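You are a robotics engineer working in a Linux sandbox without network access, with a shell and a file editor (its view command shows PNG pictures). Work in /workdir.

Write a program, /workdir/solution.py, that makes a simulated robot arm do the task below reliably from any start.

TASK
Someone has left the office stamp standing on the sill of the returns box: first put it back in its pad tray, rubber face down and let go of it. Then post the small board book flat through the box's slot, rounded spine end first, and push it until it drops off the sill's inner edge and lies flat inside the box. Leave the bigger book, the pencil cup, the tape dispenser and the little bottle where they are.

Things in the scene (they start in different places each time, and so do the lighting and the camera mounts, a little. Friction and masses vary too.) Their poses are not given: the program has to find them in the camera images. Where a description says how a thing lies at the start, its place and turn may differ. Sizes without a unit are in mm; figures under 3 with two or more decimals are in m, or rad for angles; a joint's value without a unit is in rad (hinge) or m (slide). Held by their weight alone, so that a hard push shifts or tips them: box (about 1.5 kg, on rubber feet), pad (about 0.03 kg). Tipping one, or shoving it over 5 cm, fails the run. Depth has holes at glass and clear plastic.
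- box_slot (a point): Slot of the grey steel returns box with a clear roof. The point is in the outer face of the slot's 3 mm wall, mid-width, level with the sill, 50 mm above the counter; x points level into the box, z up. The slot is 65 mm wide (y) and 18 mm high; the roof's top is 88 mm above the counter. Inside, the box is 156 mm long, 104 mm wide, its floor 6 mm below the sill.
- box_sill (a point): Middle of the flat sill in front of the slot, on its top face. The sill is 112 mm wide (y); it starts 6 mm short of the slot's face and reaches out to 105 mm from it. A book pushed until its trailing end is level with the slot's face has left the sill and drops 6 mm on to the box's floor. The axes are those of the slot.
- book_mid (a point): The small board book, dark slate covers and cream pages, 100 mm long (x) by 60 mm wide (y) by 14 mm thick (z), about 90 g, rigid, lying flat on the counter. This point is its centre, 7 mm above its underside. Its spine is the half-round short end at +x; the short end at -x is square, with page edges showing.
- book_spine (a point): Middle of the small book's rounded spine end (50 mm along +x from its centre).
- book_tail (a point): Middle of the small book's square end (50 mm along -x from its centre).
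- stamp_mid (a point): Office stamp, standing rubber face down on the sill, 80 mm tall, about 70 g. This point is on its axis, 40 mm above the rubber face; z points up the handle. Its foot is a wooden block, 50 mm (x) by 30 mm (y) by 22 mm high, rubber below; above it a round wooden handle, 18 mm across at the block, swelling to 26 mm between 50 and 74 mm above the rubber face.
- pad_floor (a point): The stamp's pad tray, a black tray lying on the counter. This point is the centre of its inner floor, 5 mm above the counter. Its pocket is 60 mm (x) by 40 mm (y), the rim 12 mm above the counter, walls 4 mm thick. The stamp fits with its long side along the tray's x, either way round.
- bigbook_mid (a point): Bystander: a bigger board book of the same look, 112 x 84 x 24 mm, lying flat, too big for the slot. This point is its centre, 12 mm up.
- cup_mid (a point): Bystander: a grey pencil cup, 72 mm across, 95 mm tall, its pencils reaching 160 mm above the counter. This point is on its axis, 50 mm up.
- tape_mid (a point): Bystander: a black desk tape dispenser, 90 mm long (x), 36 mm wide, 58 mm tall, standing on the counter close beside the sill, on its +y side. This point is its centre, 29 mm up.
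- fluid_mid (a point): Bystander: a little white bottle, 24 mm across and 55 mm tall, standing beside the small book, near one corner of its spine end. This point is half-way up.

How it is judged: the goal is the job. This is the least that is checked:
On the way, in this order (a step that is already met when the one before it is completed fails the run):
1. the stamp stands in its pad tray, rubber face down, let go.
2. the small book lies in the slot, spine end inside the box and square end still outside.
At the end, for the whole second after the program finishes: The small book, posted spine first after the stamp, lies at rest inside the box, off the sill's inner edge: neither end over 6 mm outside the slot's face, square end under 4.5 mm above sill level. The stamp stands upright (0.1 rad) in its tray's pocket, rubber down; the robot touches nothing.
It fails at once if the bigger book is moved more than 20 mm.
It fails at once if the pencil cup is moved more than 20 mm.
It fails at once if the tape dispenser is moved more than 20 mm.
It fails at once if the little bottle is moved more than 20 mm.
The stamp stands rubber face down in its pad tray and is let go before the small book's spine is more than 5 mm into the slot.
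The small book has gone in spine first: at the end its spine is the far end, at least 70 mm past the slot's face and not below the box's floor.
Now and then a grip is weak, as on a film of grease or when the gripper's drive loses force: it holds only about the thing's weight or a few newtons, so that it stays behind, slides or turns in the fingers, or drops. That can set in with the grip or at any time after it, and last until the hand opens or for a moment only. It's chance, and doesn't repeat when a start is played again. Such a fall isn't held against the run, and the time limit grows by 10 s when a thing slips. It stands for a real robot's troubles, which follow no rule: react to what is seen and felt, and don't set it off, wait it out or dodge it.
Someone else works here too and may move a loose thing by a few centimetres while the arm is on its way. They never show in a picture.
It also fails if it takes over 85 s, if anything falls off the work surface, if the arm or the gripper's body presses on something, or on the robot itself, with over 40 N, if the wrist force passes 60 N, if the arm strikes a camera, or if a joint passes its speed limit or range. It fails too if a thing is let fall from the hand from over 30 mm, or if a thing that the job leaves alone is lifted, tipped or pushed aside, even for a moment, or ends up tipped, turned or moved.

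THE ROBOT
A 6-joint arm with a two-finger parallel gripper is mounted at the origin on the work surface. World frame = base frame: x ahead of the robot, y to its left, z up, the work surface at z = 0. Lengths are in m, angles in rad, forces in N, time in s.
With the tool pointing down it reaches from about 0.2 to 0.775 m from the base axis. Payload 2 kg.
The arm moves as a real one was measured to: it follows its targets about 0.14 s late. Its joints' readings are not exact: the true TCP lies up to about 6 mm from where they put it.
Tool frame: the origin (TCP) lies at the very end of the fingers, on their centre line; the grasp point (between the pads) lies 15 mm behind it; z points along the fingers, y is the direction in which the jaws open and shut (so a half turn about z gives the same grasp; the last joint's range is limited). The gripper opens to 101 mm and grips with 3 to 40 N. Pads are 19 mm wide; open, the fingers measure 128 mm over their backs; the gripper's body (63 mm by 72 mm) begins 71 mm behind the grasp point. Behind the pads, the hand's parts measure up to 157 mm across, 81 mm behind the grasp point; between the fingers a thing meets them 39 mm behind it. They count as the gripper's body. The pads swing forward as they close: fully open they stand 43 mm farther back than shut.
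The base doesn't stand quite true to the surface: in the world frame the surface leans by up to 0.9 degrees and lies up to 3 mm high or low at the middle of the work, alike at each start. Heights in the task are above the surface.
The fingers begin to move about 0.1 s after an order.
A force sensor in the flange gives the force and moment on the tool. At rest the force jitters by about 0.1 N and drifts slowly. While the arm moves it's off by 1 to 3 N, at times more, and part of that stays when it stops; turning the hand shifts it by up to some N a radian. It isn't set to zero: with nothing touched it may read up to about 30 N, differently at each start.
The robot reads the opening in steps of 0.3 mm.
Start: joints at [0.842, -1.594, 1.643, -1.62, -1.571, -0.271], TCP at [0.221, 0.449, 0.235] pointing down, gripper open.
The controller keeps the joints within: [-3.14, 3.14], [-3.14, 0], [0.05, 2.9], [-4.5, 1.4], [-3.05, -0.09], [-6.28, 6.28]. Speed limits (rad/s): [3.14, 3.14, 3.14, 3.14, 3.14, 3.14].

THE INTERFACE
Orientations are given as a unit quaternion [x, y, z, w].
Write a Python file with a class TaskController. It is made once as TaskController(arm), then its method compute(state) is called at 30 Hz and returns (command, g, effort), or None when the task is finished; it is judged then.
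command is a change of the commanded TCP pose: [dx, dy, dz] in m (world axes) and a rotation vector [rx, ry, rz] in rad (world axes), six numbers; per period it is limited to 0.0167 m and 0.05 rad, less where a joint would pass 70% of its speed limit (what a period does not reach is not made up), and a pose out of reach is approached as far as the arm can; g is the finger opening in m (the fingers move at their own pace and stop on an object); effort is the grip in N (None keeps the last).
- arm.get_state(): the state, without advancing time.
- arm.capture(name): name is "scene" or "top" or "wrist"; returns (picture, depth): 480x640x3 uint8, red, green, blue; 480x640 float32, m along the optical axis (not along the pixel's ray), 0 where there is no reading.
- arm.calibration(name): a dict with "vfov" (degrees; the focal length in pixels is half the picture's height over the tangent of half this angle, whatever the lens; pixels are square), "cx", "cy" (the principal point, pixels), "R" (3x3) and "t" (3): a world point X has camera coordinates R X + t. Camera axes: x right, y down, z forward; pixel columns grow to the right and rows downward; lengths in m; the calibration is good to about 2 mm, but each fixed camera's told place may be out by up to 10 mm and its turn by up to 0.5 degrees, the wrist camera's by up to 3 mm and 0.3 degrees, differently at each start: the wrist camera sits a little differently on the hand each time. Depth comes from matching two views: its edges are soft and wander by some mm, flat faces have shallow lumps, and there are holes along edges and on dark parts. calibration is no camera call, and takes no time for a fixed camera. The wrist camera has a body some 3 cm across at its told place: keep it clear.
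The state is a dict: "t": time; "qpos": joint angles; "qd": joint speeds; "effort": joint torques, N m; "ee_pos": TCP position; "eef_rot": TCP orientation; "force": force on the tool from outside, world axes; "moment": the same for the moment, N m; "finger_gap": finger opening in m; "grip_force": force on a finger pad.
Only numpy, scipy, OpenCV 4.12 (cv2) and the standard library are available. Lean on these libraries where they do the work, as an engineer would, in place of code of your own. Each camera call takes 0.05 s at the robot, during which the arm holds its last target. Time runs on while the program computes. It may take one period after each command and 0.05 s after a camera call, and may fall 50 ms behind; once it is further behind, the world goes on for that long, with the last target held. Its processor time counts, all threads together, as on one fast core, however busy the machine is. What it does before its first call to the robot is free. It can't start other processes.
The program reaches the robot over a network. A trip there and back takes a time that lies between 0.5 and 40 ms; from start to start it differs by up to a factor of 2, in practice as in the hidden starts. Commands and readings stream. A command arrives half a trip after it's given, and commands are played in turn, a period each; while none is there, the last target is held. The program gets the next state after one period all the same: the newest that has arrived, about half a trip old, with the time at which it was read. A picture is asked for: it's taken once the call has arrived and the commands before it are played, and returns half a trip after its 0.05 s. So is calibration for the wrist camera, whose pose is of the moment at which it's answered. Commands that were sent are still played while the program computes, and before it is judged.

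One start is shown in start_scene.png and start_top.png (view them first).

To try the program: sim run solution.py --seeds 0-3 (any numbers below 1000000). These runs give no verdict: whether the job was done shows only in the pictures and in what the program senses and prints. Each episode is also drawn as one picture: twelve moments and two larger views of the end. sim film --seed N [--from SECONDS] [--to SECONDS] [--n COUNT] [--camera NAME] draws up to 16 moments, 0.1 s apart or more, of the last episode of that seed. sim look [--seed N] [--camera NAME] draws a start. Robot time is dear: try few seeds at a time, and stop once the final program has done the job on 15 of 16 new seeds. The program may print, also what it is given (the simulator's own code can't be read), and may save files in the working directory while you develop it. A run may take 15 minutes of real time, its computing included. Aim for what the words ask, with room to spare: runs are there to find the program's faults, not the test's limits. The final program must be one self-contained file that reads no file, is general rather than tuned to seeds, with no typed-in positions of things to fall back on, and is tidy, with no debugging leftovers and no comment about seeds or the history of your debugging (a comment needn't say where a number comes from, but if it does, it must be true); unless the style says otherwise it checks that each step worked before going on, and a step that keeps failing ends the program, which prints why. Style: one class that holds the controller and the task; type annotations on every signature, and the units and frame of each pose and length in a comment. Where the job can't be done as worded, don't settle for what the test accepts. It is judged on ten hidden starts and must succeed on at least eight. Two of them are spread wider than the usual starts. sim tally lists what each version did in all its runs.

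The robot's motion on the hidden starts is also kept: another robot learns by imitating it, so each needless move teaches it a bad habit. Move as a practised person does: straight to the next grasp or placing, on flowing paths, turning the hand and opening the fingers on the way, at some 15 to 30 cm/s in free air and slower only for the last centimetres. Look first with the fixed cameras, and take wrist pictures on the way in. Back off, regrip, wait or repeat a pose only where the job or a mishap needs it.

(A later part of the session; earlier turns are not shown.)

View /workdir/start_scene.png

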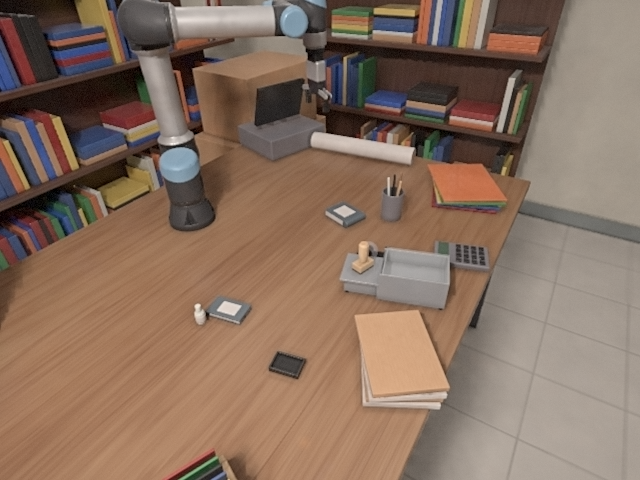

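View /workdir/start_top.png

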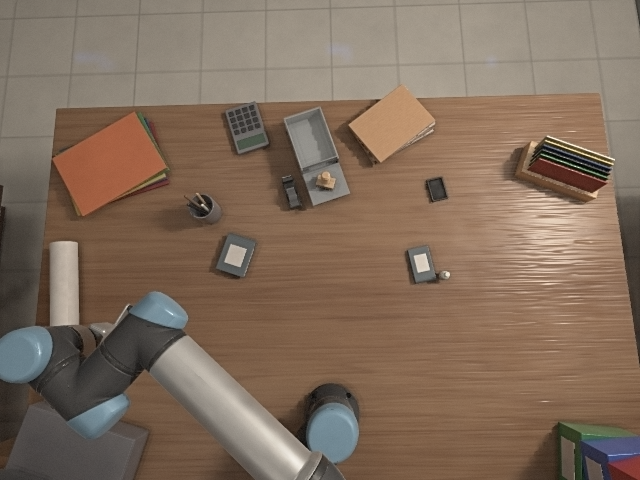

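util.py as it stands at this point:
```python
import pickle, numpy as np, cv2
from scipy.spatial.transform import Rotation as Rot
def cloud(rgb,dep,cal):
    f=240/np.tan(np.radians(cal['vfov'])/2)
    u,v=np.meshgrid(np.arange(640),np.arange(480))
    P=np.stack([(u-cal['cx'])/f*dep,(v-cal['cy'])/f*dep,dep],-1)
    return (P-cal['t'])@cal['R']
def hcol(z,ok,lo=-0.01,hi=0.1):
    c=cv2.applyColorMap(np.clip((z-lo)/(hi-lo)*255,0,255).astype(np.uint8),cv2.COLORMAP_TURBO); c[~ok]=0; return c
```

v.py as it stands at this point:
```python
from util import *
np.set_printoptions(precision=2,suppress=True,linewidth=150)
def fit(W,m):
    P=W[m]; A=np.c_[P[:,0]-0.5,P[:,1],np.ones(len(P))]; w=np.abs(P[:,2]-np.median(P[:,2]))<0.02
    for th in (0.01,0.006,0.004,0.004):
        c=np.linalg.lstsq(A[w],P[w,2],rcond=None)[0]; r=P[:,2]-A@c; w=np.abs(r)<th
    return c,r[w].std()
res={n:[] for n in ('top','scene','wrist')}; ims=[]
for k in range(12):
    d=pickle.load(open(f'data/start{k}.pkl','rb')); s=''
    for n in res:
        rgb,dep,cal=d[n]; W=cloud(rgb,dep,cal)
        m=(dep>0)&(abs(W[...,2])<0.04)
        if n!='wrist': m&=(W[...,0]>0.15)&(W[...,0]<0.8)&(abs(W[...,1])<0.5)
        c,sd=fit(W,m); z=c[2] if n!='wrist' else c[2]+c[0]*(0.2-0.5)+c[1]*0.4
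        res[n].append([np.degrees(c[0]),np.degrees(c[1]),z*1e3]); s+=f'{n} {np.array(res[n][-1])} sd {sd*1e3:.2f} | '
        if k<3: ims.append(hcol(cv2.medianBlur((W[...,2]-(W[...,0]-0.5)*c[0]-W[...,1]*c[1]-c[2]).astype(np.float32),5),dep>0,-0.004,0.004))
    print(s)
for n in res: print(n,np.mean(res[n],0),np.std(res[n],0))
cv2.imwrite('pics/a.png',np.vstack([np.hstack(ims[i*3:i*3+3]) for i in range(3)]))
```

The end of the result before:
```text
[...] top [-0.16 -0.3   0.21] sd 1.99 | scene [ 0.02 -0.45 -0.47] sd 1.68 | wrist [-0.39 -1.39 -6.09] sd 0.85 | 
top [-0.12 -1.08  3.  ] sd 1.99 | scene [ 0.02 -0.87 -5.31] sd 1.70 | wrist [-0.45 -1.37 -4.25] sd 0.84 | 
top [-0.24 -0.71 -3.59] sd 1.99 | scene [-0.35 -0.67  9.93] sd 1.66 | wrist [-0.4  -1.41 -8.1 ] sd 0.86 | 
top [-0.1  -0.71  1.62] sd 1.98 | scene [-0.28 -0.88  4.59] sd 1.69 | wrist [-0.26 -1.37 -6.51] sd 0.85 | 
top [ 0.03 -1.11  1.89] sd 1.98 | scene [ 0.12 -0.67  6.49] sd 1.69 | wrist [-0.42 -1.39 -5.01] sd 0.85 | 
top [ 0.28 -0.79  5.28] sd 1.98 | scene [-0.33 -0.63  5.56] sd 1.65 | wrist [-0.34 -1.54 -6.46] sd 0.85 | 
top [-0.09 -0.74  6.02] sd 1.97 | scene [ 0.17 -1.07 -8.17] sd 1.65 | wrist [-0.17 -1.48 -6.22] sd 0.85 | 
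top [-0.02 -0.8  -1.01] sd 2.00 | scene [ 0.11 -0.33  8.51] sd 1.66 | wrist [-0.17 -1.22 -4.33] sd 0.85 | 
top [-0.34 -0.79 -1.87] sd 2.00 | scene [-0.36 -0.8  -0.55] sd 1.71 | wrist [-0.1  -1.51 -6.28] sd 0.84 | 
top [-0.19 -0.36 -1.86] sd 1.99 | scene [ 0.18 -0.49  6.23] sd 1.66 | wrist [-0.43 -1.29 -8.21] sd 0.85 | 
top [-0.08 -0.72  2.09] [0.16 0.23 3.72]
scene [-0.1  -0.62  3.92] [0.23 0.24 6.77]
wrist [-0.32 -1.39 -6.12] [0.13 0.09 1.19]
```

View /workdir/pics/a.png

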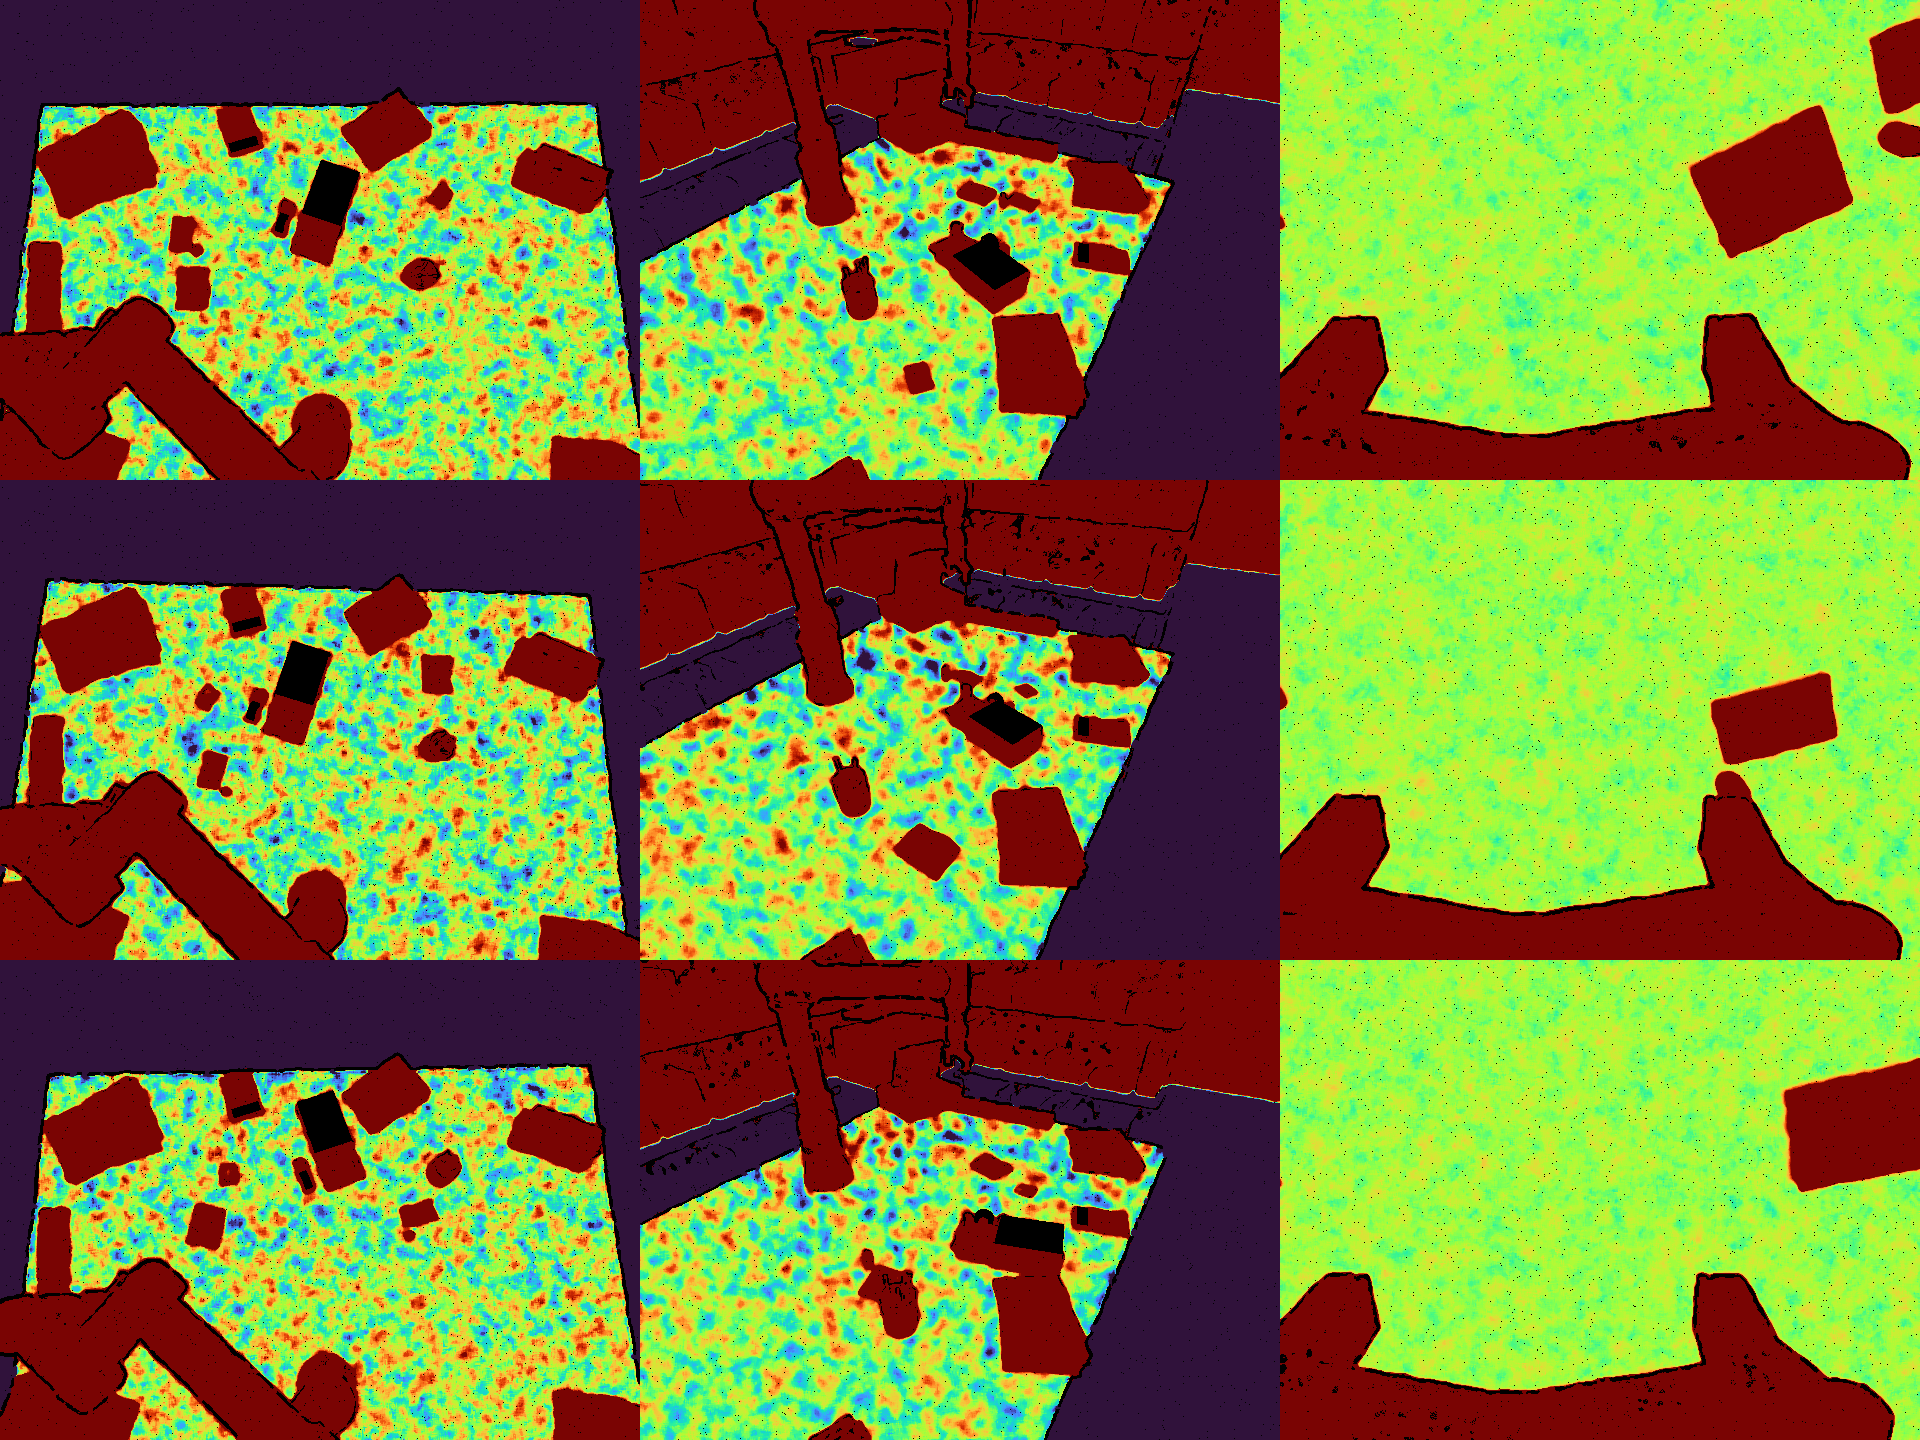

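```bash
cd /workdir; cat > coarse.py <<'E'
import numpy as np, cv2
from util import cloud
def survey(rgb,dep,cal):
    W=cloud(rgb,dep,cal); ok=dep>0
    m=ok&(abs(W[...,2])<0.04)&(W[...,0]>0.15)&(W[...,0]<0.8)&(abs(W[...,1])<0.5)
    P=W[m][::20]; A=np.c_[P[:,:2],np.ones(len(P))]; w=np.abs(P[:,2]-np.median(P[:,2]))<0.02
    for th in (0.01,0.006,0.004,0.004):
        c=np.linalg.lstsq(A[w],P[w,2],rcond=None)[0]; r=P[:,2]-A@c; w=np.abs(r)<th
    h=(W[...,2]-W[...,0]*c[0]-W[...,1]*c[1]-c[2]).astype(np.float32); h[~ok]=0
    h=cv2.medianBlur(h,5)
    C=-cal['R'].T@cal['t']; D=cloud(rgb,np.ones_like(dep),cal)-C
    def at(mask,z):
        d=D[mask]; n=np.array([-c[0],-c[1],1]); s=(c[2]+z-n@C)/(d@n); return (C+d*s[:,None])[:,:2].astype(np.float32)
    def comps(mask,k=3):
        mask=cv2.morphologyEx(mask.astype(np.uint8),cv2.MORPH_OPEN,np.ones((k,k)))
        n,l,s,_=cv2.connectedComponentsWithStats(mask)
        return [l==i for i in range(1,n) if 30<s[i,4]<8000]
    def rect(p):
        ctr,(a,b),ang=cv2.minAreaRect(p); ang=np.radians(ang)
        if a<b: a,b,ang=b,a,ang+np.pi/2
        return np.array(ctr),a,b,ang
    def best(mask,z,L,Wd):
        o=[rect(at(m,z)) for m in comps(mask)]; return min(o,key=lambda r:abs(r[1]-L)+abs(r[2]-Wd))
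    out={}
    ctr,a,b,ang=best(~ok,0.088,0.162,0.11); out['roof']=(a,b)
    st=W[ok&(h>0.11)&(h<0.14)][:,:2]; st=st[np.linalg.norm(st-ctr,axis=1)<0.175]
    u=np.array([np.cos(ang),np.sin(ang)]); 
    if u[0]<0: u=-u; ang+=np.pi
    st=st[abs((st-ctr)@[-u[1],u[0]])<0.05]
    out['box']=np.r_[ctr-u*0.081,np.arctan2(u[1],u[0])]; out['stamp']=np.median(st,0)
    ctr,a,b,ang=best((h>0.008)&(h<0.019),0.014,0.1,0.06); out['bookdim']=(a,b)
    bt=W[ok&(h>0.03)&(h<0.06)][:,:2]; bt=np.median(bt[np.linalg.norm(bt-ctr,axis=1)<0.095],0)
    u=np.array([np.cos(ang),np.sin(ang)]); u*=np.sign((bt-ctr)@u)
    out['book']=np.r_[ctr,np.arctan2(u[1],u[0])]; out['bottle']=np.array([(bt-ctr)@u,(bt-ctr)@[-u[1],u[0]]])
    ctr,a,b,ang=best((h<0.016)&(h>0.002)&(cv2.blur(rgb,(3,3)).max(2)<75),0.012,0.068,0.048); out['tray']=np.r_[ctr,ang]; out['traydim']=(a,b)
    cp=W[ok&(h>0.07)&(h<0.1)][:,:2]; cp=cp[(cp[:,0]>0.25)&(abs(cp[:,1])<0.42)&(np.linalg.norm(cp-out['box'][:2],axis=1)>0.11)]
    out['cup']=np.median(cp,0)
    out['plane']=c
    return out
if __name__=='__main__':
    import pickle; np.set_printoptions(precision=3,suppress=True,linewidth=200)
    for k in range(12):
        o=survey(*pickle.load(open(f'data/start{k}.pkl','rb'))['top']); print(k,*[f'{a} {np.array(b)}' for a,b in o.items() if a!='plane'])
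E
python3 coarse.py
```

```text
0 roof [0.16  0.113] box [ 0.542 -0.002 -0.345] stamp [0.486 0.019] bookdim [0.096 0.061] book [0.521 0.392 3.099] bottle [0.049 0.052] tray [ 0.626 -0.352  2.434] traydim [0.069 0.047] cup [ 0.402 -0.282]
1 roof [0.16  0.114] box [ 0.546  0.078 -0.289] stamp [0.478 0.094] bookdim [0.098 0.063] book [0.354 0.304 2.983] bottle [0.051 0.052] tray [0.562 0.328 2.623] traydim [0.062 0.052] cup [ 0.431 -0.329]
2 roof [0.16  0.113] box [ 0.628 -0.019  0.314] stamp [ 0.564 -0.059] bookdim [0.097 0.061] book [ 0.447 -0.262  1.818] bottle [0.049 0.053] tray [0.576 0.289 0.019] traydim [0.065 0.047] cup [ 0.569 -0.336]
3 roof [0.162 0.113] box [0.624 0.009 0.058] stamp [0.565 0.01 ] bookdim [0.097 0.065] book [0.595 0.313 2.522] bottle [0.049 0.05 ] tray [ 0.443 -0.378  0.022] traydim [0.067 0.049] cup [0.435 0.288]
4 roof [0.16  0.114] box [ 0.511  0.048 -0.302] stamp [0.458 0.062] bookdim [0.099 0.063] book [ 0.341  0.32  -2.322] bottle [0.053 0.05 ] tray [ 0.321 -0.386  3.088] traydim [0.067 0.042] cup [ 0.629 -0.308]
5 roof [0.161 0.114] box [ 0.639  0.103 -0.152] stamp [0.587 0.11 ] bookdim [0.102 0.063] book [ 0.573 -0.212 -2.896] bottle [0.051 0.05 ] tray [0.487 0.316 2.794] traydim [0.062 0.048] cup [0.631 0.304]
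6 roof [0.16  0.112] box [ 0.518  0.076 -0.084] stamp [0.454 0.061] bookdim [0.1   0.061] book [0.518 0.365 1.663] bottle [0.044 0.054] tray [ 0.48  -0.395  0.507] traydim [0.061 0.041] cup [ 0.441 -0.294]
7 roof [0.16  0.112] box [ 0.511  0.126 -0.188] stamp [0.457 0.14 ] bookdim [0.099 0.057] book [ 0.47  -0.249 -3.077] bottle [0.045 0.044] tray [0.484 0.32  2.804] traydim [0.071 0.051] cup [0.386 0.308]
8 roof [0.16  0.112] box [0.557 0.098 0.197] stamp [0.497 0.098] bookdim [0.099 0.06 ] book [ 0.554  0.334 -3.077] bottle [0.05  0.048] tray [ 0.401 -0.377  2.789] traydim [0.063 0.049] cup [ 1.217 -0.219]
9 roof [0.161 0.112] box [0.564 0.015 0.19 ] stamp [0.502 0.008] bookdim [0.103 0.061] book [ 0.639 -0.246 -2.292] bottle [0.052 0.048] tray [0.364 0.242 2.487] traydim [0.069 0.049] cup [ 0.372 -0.336]
10 roof [0.161 0.112] box [ 0.468 -0.111 -0.333] stamp [ 0.408 -0.1  ] bookdim [0.1   0.065] book [0.646 0.187 1.491] bottle [0.049 0.048] tray [0.365 0.317 0.036] traydim [0.069 0.049] cup [ 0.622 -0.307]
11 roof [0.161 0.114] box [ 0.667  0.039 -0.25 ] stamp [0.604 0.04 ] bookdim [0.099 0.064] book [0.611 0.311 2.491] bottle [0.047 0.053] tray [ 0.32  -0.343  2.928] traydim [0.067 0.048] cup [0.374 0.338]
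```

```bash
cd /workdir; (cat util.py; sed '/^from util/d;/^if __name__/,$d' coarse.py; cat <<'E'
def down(yaw): return Rot.from_euler('z',yaw)*Rot.from_euler('x',np.pi)
class TaskController:
    def __init__(s, arm):
        s.arm=arm; s.gen=s.job(); s.log=[]; s.pics=[]; s.g=0.101; s.e=20
    def compute(s, st):
        s.st=st
        try: c=next(s.gen)
        except StopIteration:
            pickle.dump((s.log,s.pics),open('data/explore.pkl','wb')); return None
        s.log.append((st,s.p.copy(),s.r.as_quat(),s.g))
        return c,s.g,s.e
    def snap(s,tag):
        a=s.arm.get_state(); im=s.arm.capture('wrist'); b=s.arm.get_state(); cal=s.arm.calibration('wrist'); c=s.arm.get_state()
        s.pics.append((tag,im,cal,s.st,a,b,c,len(s.log)))
    def wait(s,n):
        for _ in range(n): yield np.zeros(6)
    def go(s,p,r,T,snaps={}):
        p0,r0=s.p,s.r; rv=(r*r0.inv()).as_rotvec(); n=int(T*30)
        for i in range(1,n+1):
            u=i/n; u=u*u*(3-2*u); q=p0+(np.array(p)-p0)*u; rr=Rot.from_rotvec(rv*u)*r0
            c=np.r_[q-s.p,(rr*s.r.inv()).as_rotvec()]; s.p,s.r=q,rr; yield c
            if i in snaps: s.snap(snaps[i])
    def job(s):
        s.p=s.st['ee_pos'].copy(); s.r=Rot.from_quat(s.st['eef_rot'])
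        o=survey(*s.arm.capture('top'),s.arm.calibration('top'))
        for g in (0.101,0.085,0.07,0.06,0.04,0.026,0.0,0.06):
            s.g=g; yield from s.wait(18); s.snap(f'gap{g}')
        by=o['box'][2]
        yield from s.go([*o['stamp'],0.22],down(by),2.6,{50:'mv1',62:'mv2'})
        yield from s.wait(12); s.snap('stamp.22')
        yield from s.go([*o['stamp'],0.15],down(by),0.7); yield from s.wait(12); s.snap('stamp.15')
        yield from s.go([*o['stamp'],0.17],down(by+1.5),1.7)
        yield from s.go([*o['stamp'],0.17],down(by+np.pi),1.8); yield from s.wait(12); s.snap('stamprev.17')
        s.g=0.08
        yield from s.go([*o['book'][:2],0.16],down(o['book'][2]),2.2); yield from s.wait(12); s.snap('book.16')
        yield from s.go([*o['book'][:2],0.06],down(o['book'][2]),0.8); yield from s.wait(12); s.snap('book.06')
        yield from s.go([*o['book'][:2],0.2],down(o['book'][2]-1),1.2)
        yield from s.go([*o['tray'][:2],0.22],down(o['tray'][2]-np.pi),3.5)
        yield from s.go([*o['tray'][:2],0.11],down(o['tray'][2]-np.pi),0.8); yield from s.wait(12); s.snap('tray.11')
E
) > explore.py; sim run explore.py --seeds 0; cat > v.py <<'E'
from util import *
np.set_printoptions(precision=4,suppress=True,linewidth=170)
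log,pics=pickle.load(open('data/explore.pkl','rb'))
ims=[]
for tag,(rgb,dep),cal,st,a,b,c,n in pics:
    print(tag,[round(x['t'],3) for x in (st,a,b,c)],round(log[n][0]['t'],3) if n<len(log) else 0,c['finger_gap'],c['ee_pos']-log[n-1][1],c['force'])
    im=rgb[...,::-1].copy(); cv2.putText(im,tag,(5,25),0,0.8,(0,255,0),2); ims.append(im)
sel=[ims[i] for i in (3,6,8,9,10,11,12,13,14)]+[ims[15]]*3
cv2.imwrite('pics/a.png',np.vstack([np.hstack(sel[i*3:i*3+3]) for i in range(4)]))
E
python3 v.py
```

View /workdir/pics/a.png

```text
seed 0: ran (25.19 s, 0.07 s of it while the program computed)
  peaks (forces smoothed over 0.04 s; joint_speed as a share of its limit): {'wrist_N': 1.82, 'joint_speed': 0.43}
seed 0 drawn, picture: /workdir/pics/film_13_0.png
1 run
gap0.101 [0.725, 0.725, 0.792, 0.808] 0.725 0.10081199999999998 [-0.  0.  0.] [  6.344   11.4225 -19.5123]
gap0.085 [1.408, 1.408, 1.467, 1.483] 1.408 0.08509399999999999 [-0.  0.  0.] [  6.0427  11.6426 -19.4696]
gap0.07 [2.083, 2.083, 2.15, 2.158] 2.083 0.069918 [-0.  0.  0.] [  6.2371  11.9678 -19.6734]
gap0.06 [2.758, 2.758, 2.825, 2.833] 2.758 0.05989099999999999 [0. 0. 0.] [  6.5995  11.7444 -19.7367]
gap0.04 [3.433, 3.433, 3.5, 3.517] 3.433 0.040108 [-0.  0.  0.] [  6.2745  11.7411 -19.9486]
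gap0.026 [4.117, 4.117, 4.183, 4.2] 4.117 0.026015999999999997 [0. 0. 0.] [  6.3946  11.9078 -19.7104]
gap0.0 [4.8, 4.8, 4.858, 4.875] 4.8 -0.0 [0. 0. 0.] [  6.4412  11.7008 -19.929 ]
gap0.06 [5.475, 5.475, 5.542, 5.55] 5.475 0.05989099999999999 [-0.  0.  0.] [  6.5155  11.5583 -19.5231]
mv1 [7.217, 7.217, 7.283, 7.292] 7.217 0.05989099999999999 [-0.0101  0.0174  0.0006] [  9.792    7.027  -20.5453]
mv2 [7.692, 7.692, 7.758, 7.775] 7.692 0.05989099999999999 [-0.0069  0.0118  0.0004] [ 10.8329   6.6664 -19.8214]
stamp.22 [8.708, 8.708, 8.775, 8.792] 8.708 0.05989099999999999 [-0.  0.  0.] [ 10.4126   6.4862 -19.9279]
stamp.15 [9.892, 9.892, 9.958, 9.975] 9.892 0.05989099999999999 [-0.  0.  0.] [ 10.2427   5.7009 -19.2562]
stamprev.17 [13.875, 13.875, 13.933, 13.95] 13.875 0.05989099999999999 [0. 0. 0.] [ -0.3774   6.976  -20.2544]
book.16 [16.55, 16.55, 16.617, 16.625] 16.55 0.07994499999999999 [-0. -0. -0.] [ -0.3484   5.1224 -19.8829]
book.06 [17.825, 17.825, 17.892, 17.9] 17.825 0.07994499999999999 [ 0. -0.  0.] [ -0.6953   5.769  -19.7693]
tray.11 [23.8, 23.8, 23.867, 23.883] 0 0.07994499999999999 [-0.  0.  0.] [  9.7575   4.048  -19.781 ]
```

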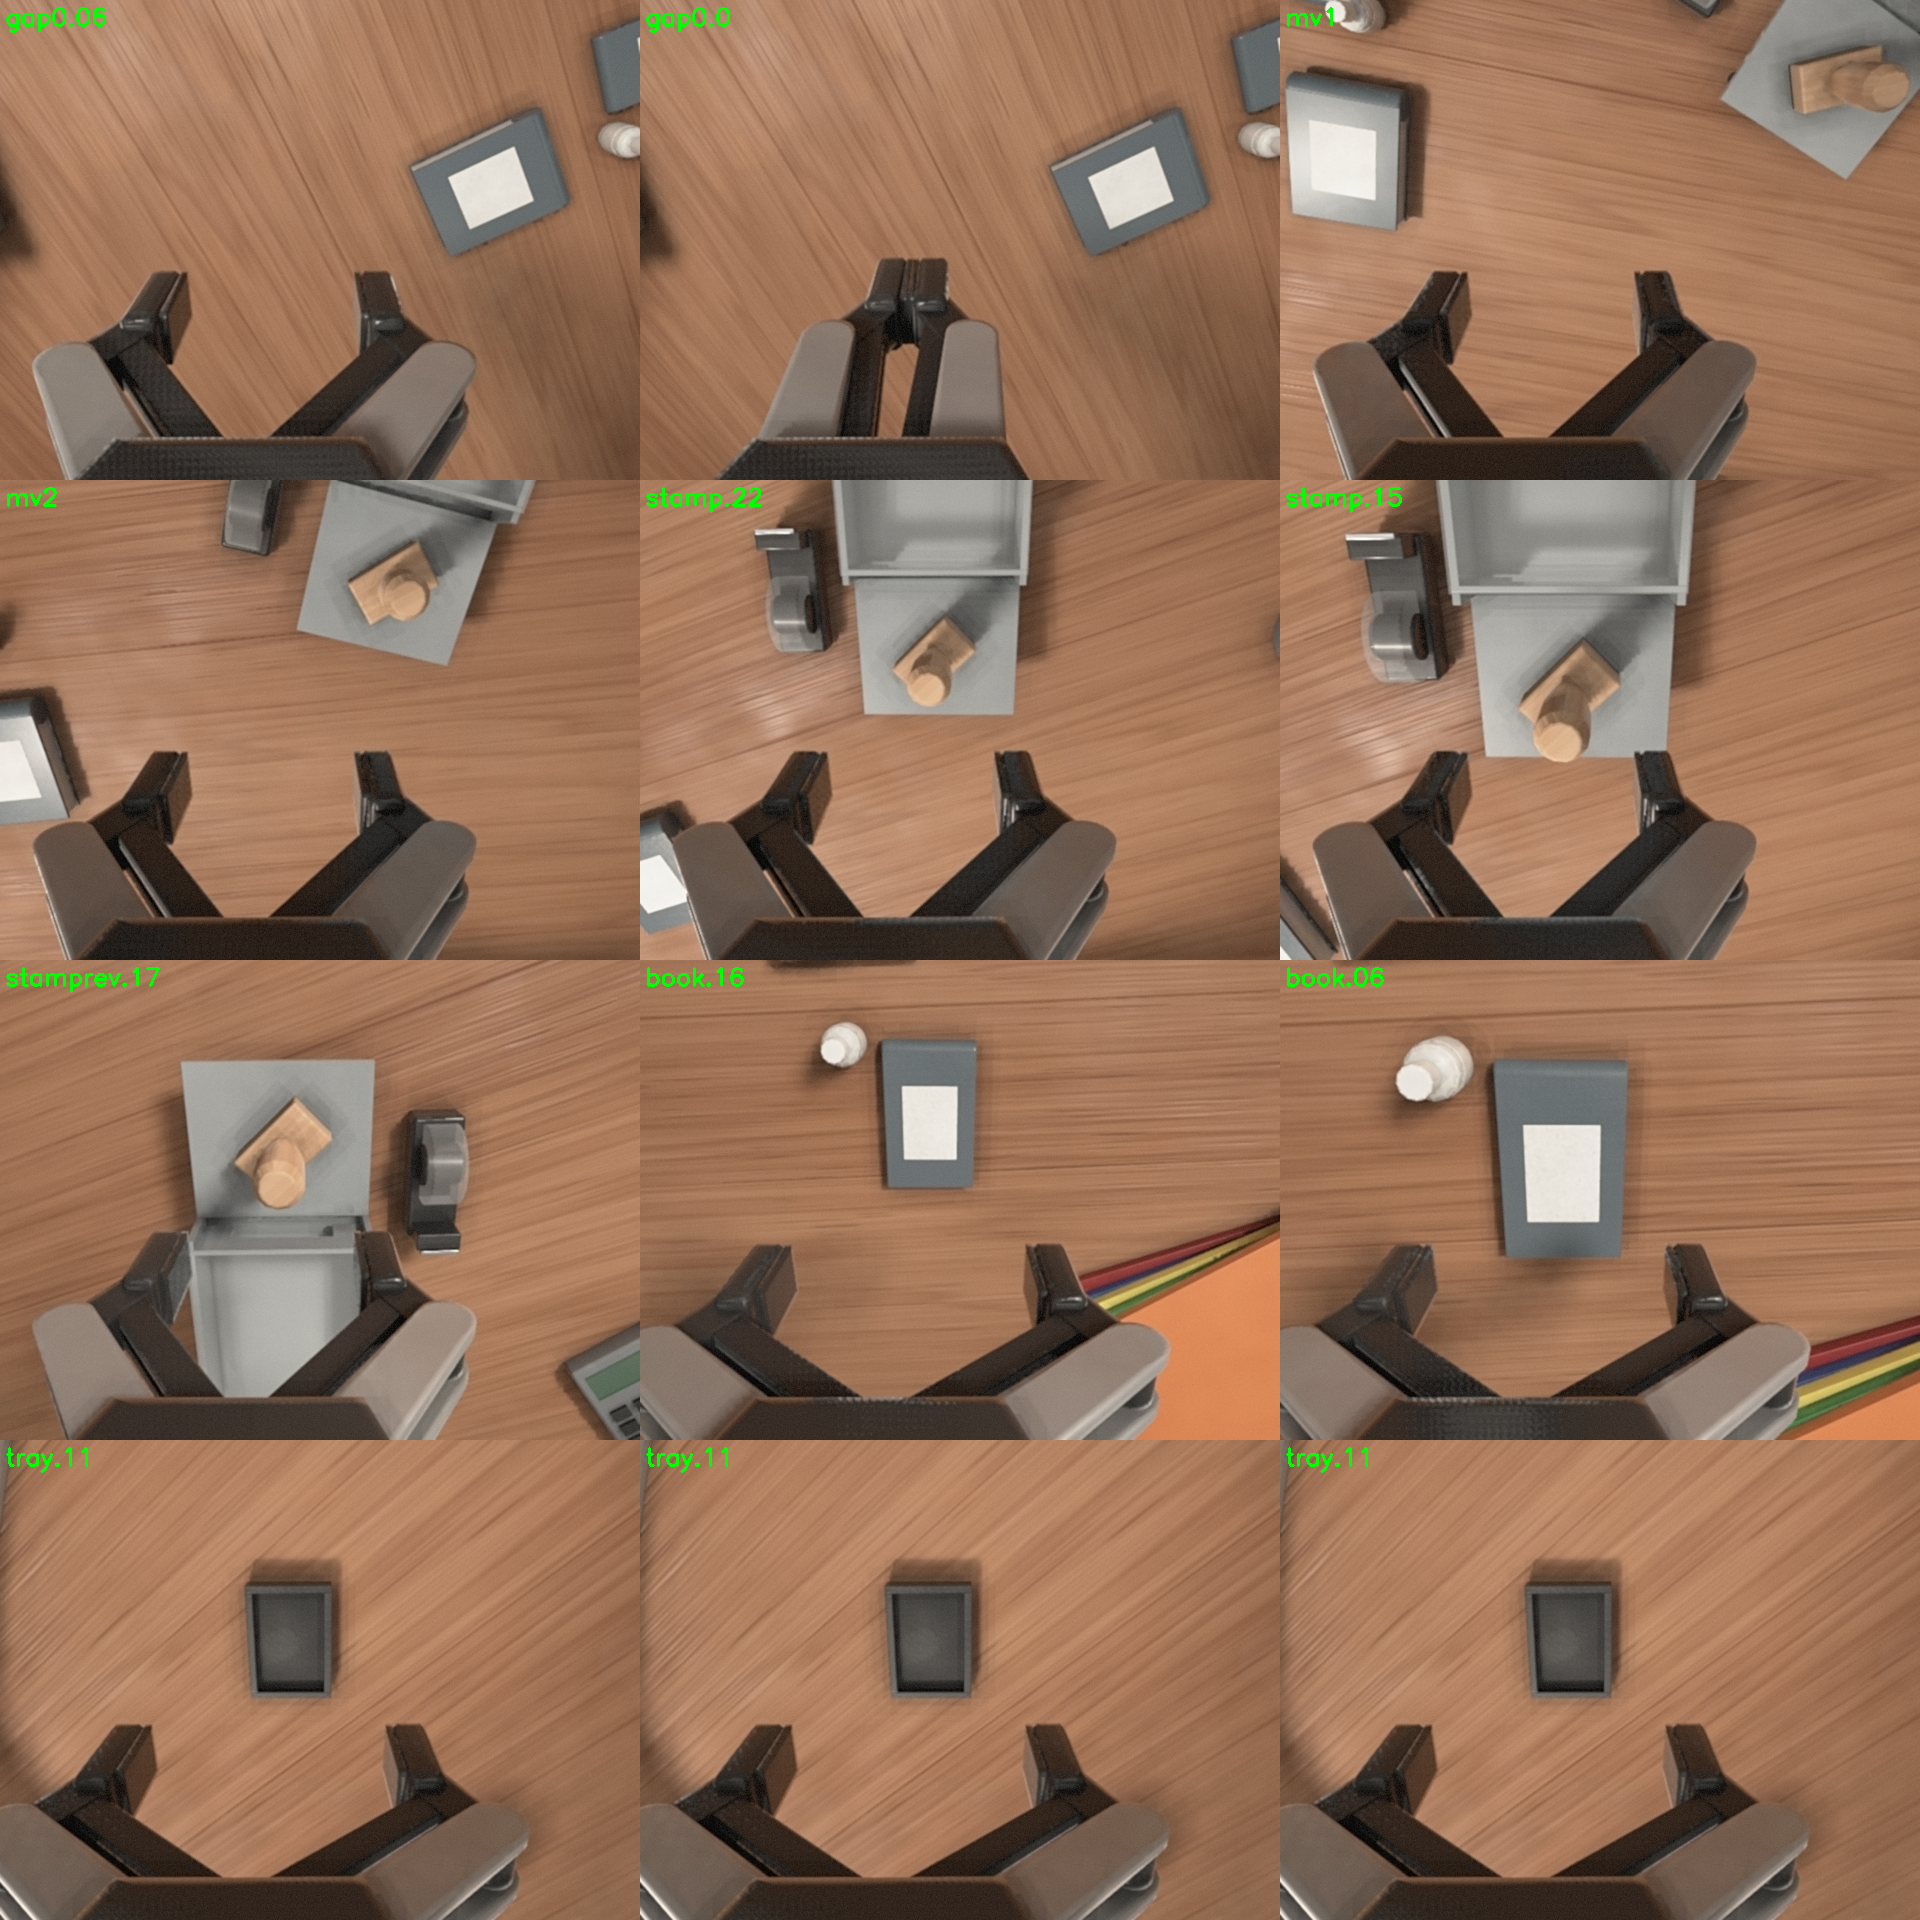

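```bash
cd /workdir; cat > v.py <<'E'
from util import *
np.set_printoptions(precision=2,suppress=True,linewidth=170)
log,pics=pickle.load(open('data/explore.pkl','rb'))
def fit(W,m):
    P=W[m]; A=np.c_[P[:,:2]-P[:,:2].mean(0),np.ones(len(P))]; w=np.abs(P[:,2]-np.median(P[:,2]))<0.02
    for th in (0.01,0.006,0.004,0.003):
        c=np.linalg.lstsq(A[w],P[w,2],rcond=None)[0]; r=P[:,2]-A@c; w=np.abs(r)<th
    return c,P[:,:2].mean(0)
tiles=[]
for tag,(rgb,dep),cal,st,a,b,c,n in pics:
    W=cloud(rgb,dep,cal); R=Rot.from_quat(c['eef_rot']).as_matrix()
    pl,m=fit(W,(dep>0)&(abs(W[...,2])<0.02))
    print(tag,'plane',np.degrees(pl[:2]),'z',round(pl[2]*1e3,2),'at',m,'toolx',R[:2,0],'cam',R.T@(-cal['R'].T@cal['t']-c['ee_pos'])*1e3)
    if tag.startswith('gap'):
        T=(W-c['ee_pos'])@R; m=(dep>0)&(dep<0.215); P=T[m]*1e3
        f=P[(abs(P[:,0]-9)<3)]
        print('    tip z',np.percentile(f[:,2],99.7))
        im=np.zeros((480,640+200,3),np.uint8)
        col=cv2.applyColorMap(np.clip((P[:,0]+15)/50*255,0,255).astype(np.uint8),cv2.COLORMAP_TURBO)[:,0]
        u=np.clip(320+P[:,1]*4,0,639).astype(int); v=np.clip(440+P[:,2]*4,0,479).astype(int); im[v,u]=col
        im[v,np.clip(700+P[:,0]*4,640,839).astype(int)]=col
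        for z in range(0,-110,-10): im[440+z*4,::4]=255
        for y in range(-70,80,10): im[::4,320+y*4]=255
        for y in range(-10,40,10): im[::4,700+y*4]=255
        cv2.putText(im,tag,(5,470),0,0.8,(0,255,0),2); tiles.append(im)
cv2.imwrite('pics/a.png',np.vstack([np.hstack(tiles[i*2:i*2+2]) for i in range(4)]))
t=np.array([l[0]['t'] for l in log]); p=np.array([l[0]['ee_pos'] for l in log]); cp=np.array([l[1] for l in log])
k=pics[8][-1]
np.set_printoptions(precision=4)
for i in range(k-4,k+8): print(round(t[i],3),p[i,1].round(4),cp[i,1].round(4),log[i][0]['force'])
k=pics[11][-1]
for i in range(k-20,k): print(round(t[i],3),p[i,2].round(4),cp[i,2].round(4),log[i][0]['force'])
k=pics[6][-1]
print([round(l[0]['finger_gap']*1e3,1) for l in log[k:k+18]])
E
python3 v.py
```

View /workdir/pics/a.png

```text
gap0.101 plane [-0.53 -1.29] z -5.24 at [0.22 0.38] toolx [0.44 0.9 ] cam [  88.41   16.27 -174.  ]
    tip z -47.28857167524591
gap0.085 plane [-0.54 -1.29] z -5.31 at [0.22 0.38] toolx [0.44 0.9 ] cam [  88.41   16.27 -174.  ]
    tip z -29.676399165019433
gap0.07 plane [-0.54 -1.3 ] z -5.22 at [0.23 0.38] toolx [0.44 0.9 ] cam [  88.41   16.27 -174.  ]
    tip z -20.4695833312046
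gap0.06 plane [-0.54 -1.29] z -5.11 at [0.22 0.37] toolx [0.44 0.9 ] cam [  88.41   16.27 -174.01]
    tip z -16.656959452220782
gap0.04 plane [-0.54 -1.3 ] z -4.96 at [0.22 0.37] toolx [0.44 0.9 ] cam [  88.41   16.27 -174.01]
    tip z -10.461225237993451
gap0.026 plane [-0.54 -1.3 ] z -4.89 at [0.22 0.37] toolx [0.44 0.9 ] cam [  88.41   16.27 -174.  ]
    tip z -7.751441265420552
gap0.0 plane [-0.54 -1.3 ] z -4.81 at [0.22 0.36] toolx [0.44 0.9 ] cam [  88.41   16.27 -174.01]
    tip z -5.024049958755958
gap0.06 plane [-0.54 -1.3 ] z -5.1 at [0.22 0.37] toolx [0.44 0.9 ] cam [  88.41   16.27 -174.  ]
    tip z -16.20159530850573
mv1 plane [-0.8  -0.78] z -2.15 at [0.33 0.13] toolx [0.99 0.14] cam [  89.09   18.55 -173.93]
mv2 plane [-0.76 -0.64] z -1.18 at [0.37 0.06] toolx [ 0.99 -0.15] cam [  88.41   16.27 -174.  ]
stamp.22 plane [-0.68 -0.58] z -0.03 at [ 0.4 -0. ] toolx [ 0.94 -0.34] cam [  88.42   16.27 -174.  ]
stamp.15 plane [-0.68 -0.57] z -0.17 at [ 0.42 -0.01] toolx [ 0.94 -0.34] cam [  88.41   16.27 -174.01]
stamprev.17 plane [-0.7  -1.11] z -2.43 at [0.53 0.05] toolx [-0.94  0.34] cam [  88.41   16.27 -174.  ]
book.16 plane [-0.42 -1.46] z -7.58 at [0.54 0.41] toolx [-1.    0.04] cam [  88.41   16.27 -174.01]
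book.06 plane [-0.41 -1.46] z -7.66 at [0.52 0.42] toolx [-1.    0.04] cam [  88.42   16.28 -174.  ]
tray.11 plane [-0.54 -0.33] z 2.6 at [ 0.6  -0.37] toolx [ 0.76 -0.65] cam [  88.41   16.27 -174.01]
7.083 0.2128 0.1689 [  9.735    9.818  -19.5064]
7.117 0.2046 0.161 [  9.058   10.5197 -18.8941]
7.15 0.1965 0.1533 [ 10.1529  10.0849 -18.2655]
7.183 0.1884 0.1456 [  8.9338  10.2002 -18.9448]
7.217 0.1804 0.1381 [  9.1408  10.1204 -19.9118]
7.325 0.157 0.1307 [ 11.8859   7.4173 -19.89  ]
7.358 0.1526 0.1234 [ 10.2184   8.7838 -19.4683]
7.392 0.1485 0.1163 [  8.92    10.0251 -18.3019]
7.425 0.1437 0.1094 [  8.5435  10.289  -19.8649]
7.458 0.1382 0.1026 [  9.1535  10.5629 -19.2943]
7.492 0.132 0.096 [  9.39     9.6898 -18.5011]
7.525 0.1256 0.0896 [ 10.1898   9.1045 -19.9255]
9.225 0.1937 0.1681 [  9.6767   5.7943 -19.979 ]
9.258 0.189 0.1639 [ 10.4084   6.0739 -18.9688]
9.292 0.1842 0.16 [ 11.2621   5.8633 -20.4378]
9.325 0.1794 0.1567 [ 10.8563   6.4736 -19.7485]
9.358 0.1747 0.1539 [ 10.6873   7.0047 -19.846 ]
9.392 0.1703 0.1518 [  9.2629   6.1849 -19.3527]
9.425 0.1661 0.1505 [ 10.1642   6.3696 -18.925 ]
9.458 0.1623 0.15 [ 10.4804   5.6831 -19.4458]
9.492 0.159 0.15 [  9.8216   6.29   -20.0126]
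9.525 0.1562 0.15 [ 10.5393   6.29   -20.4192]
9.558 0.154 0.15 [ 10.5727   6.3084 -20.1943]
9.592 0.1525 0.15 [ 10.7637   6.066  -19.6489]
9.625 0.1516 0.15 [ 11.0303   6.3077 -19.288 ]
9.658 0.151 0.15 [ 10.4154   5.3573 -19.577 ]
9.692 0.1506 0.15 [ 10.5797   6.0398 -19.6291]
9.725 0.1503 0.15 [ 10.1228   5.7747 -19.9217]
9.758 0.1502 0.15 [ 10.345    5.5268 -19.4978]
9.792 0.1501 0.15 [ 10.1615   5.9979 -19.616 ]
9.825 0.1501 0.15 [ 10.5912   5.5497 -19.6874]
9.858 0.1501 0.15 [  9.9136   5.7975 -19.599 ]
[-0.0, -0.0, -0.0, -0.0, 1.1, 5.1, 9.2, 13.5, 17.6, 22.0, 26.3, 30.4, 34.7, 38.8, 43.1, 47.4, 51.5, 55.8]
```

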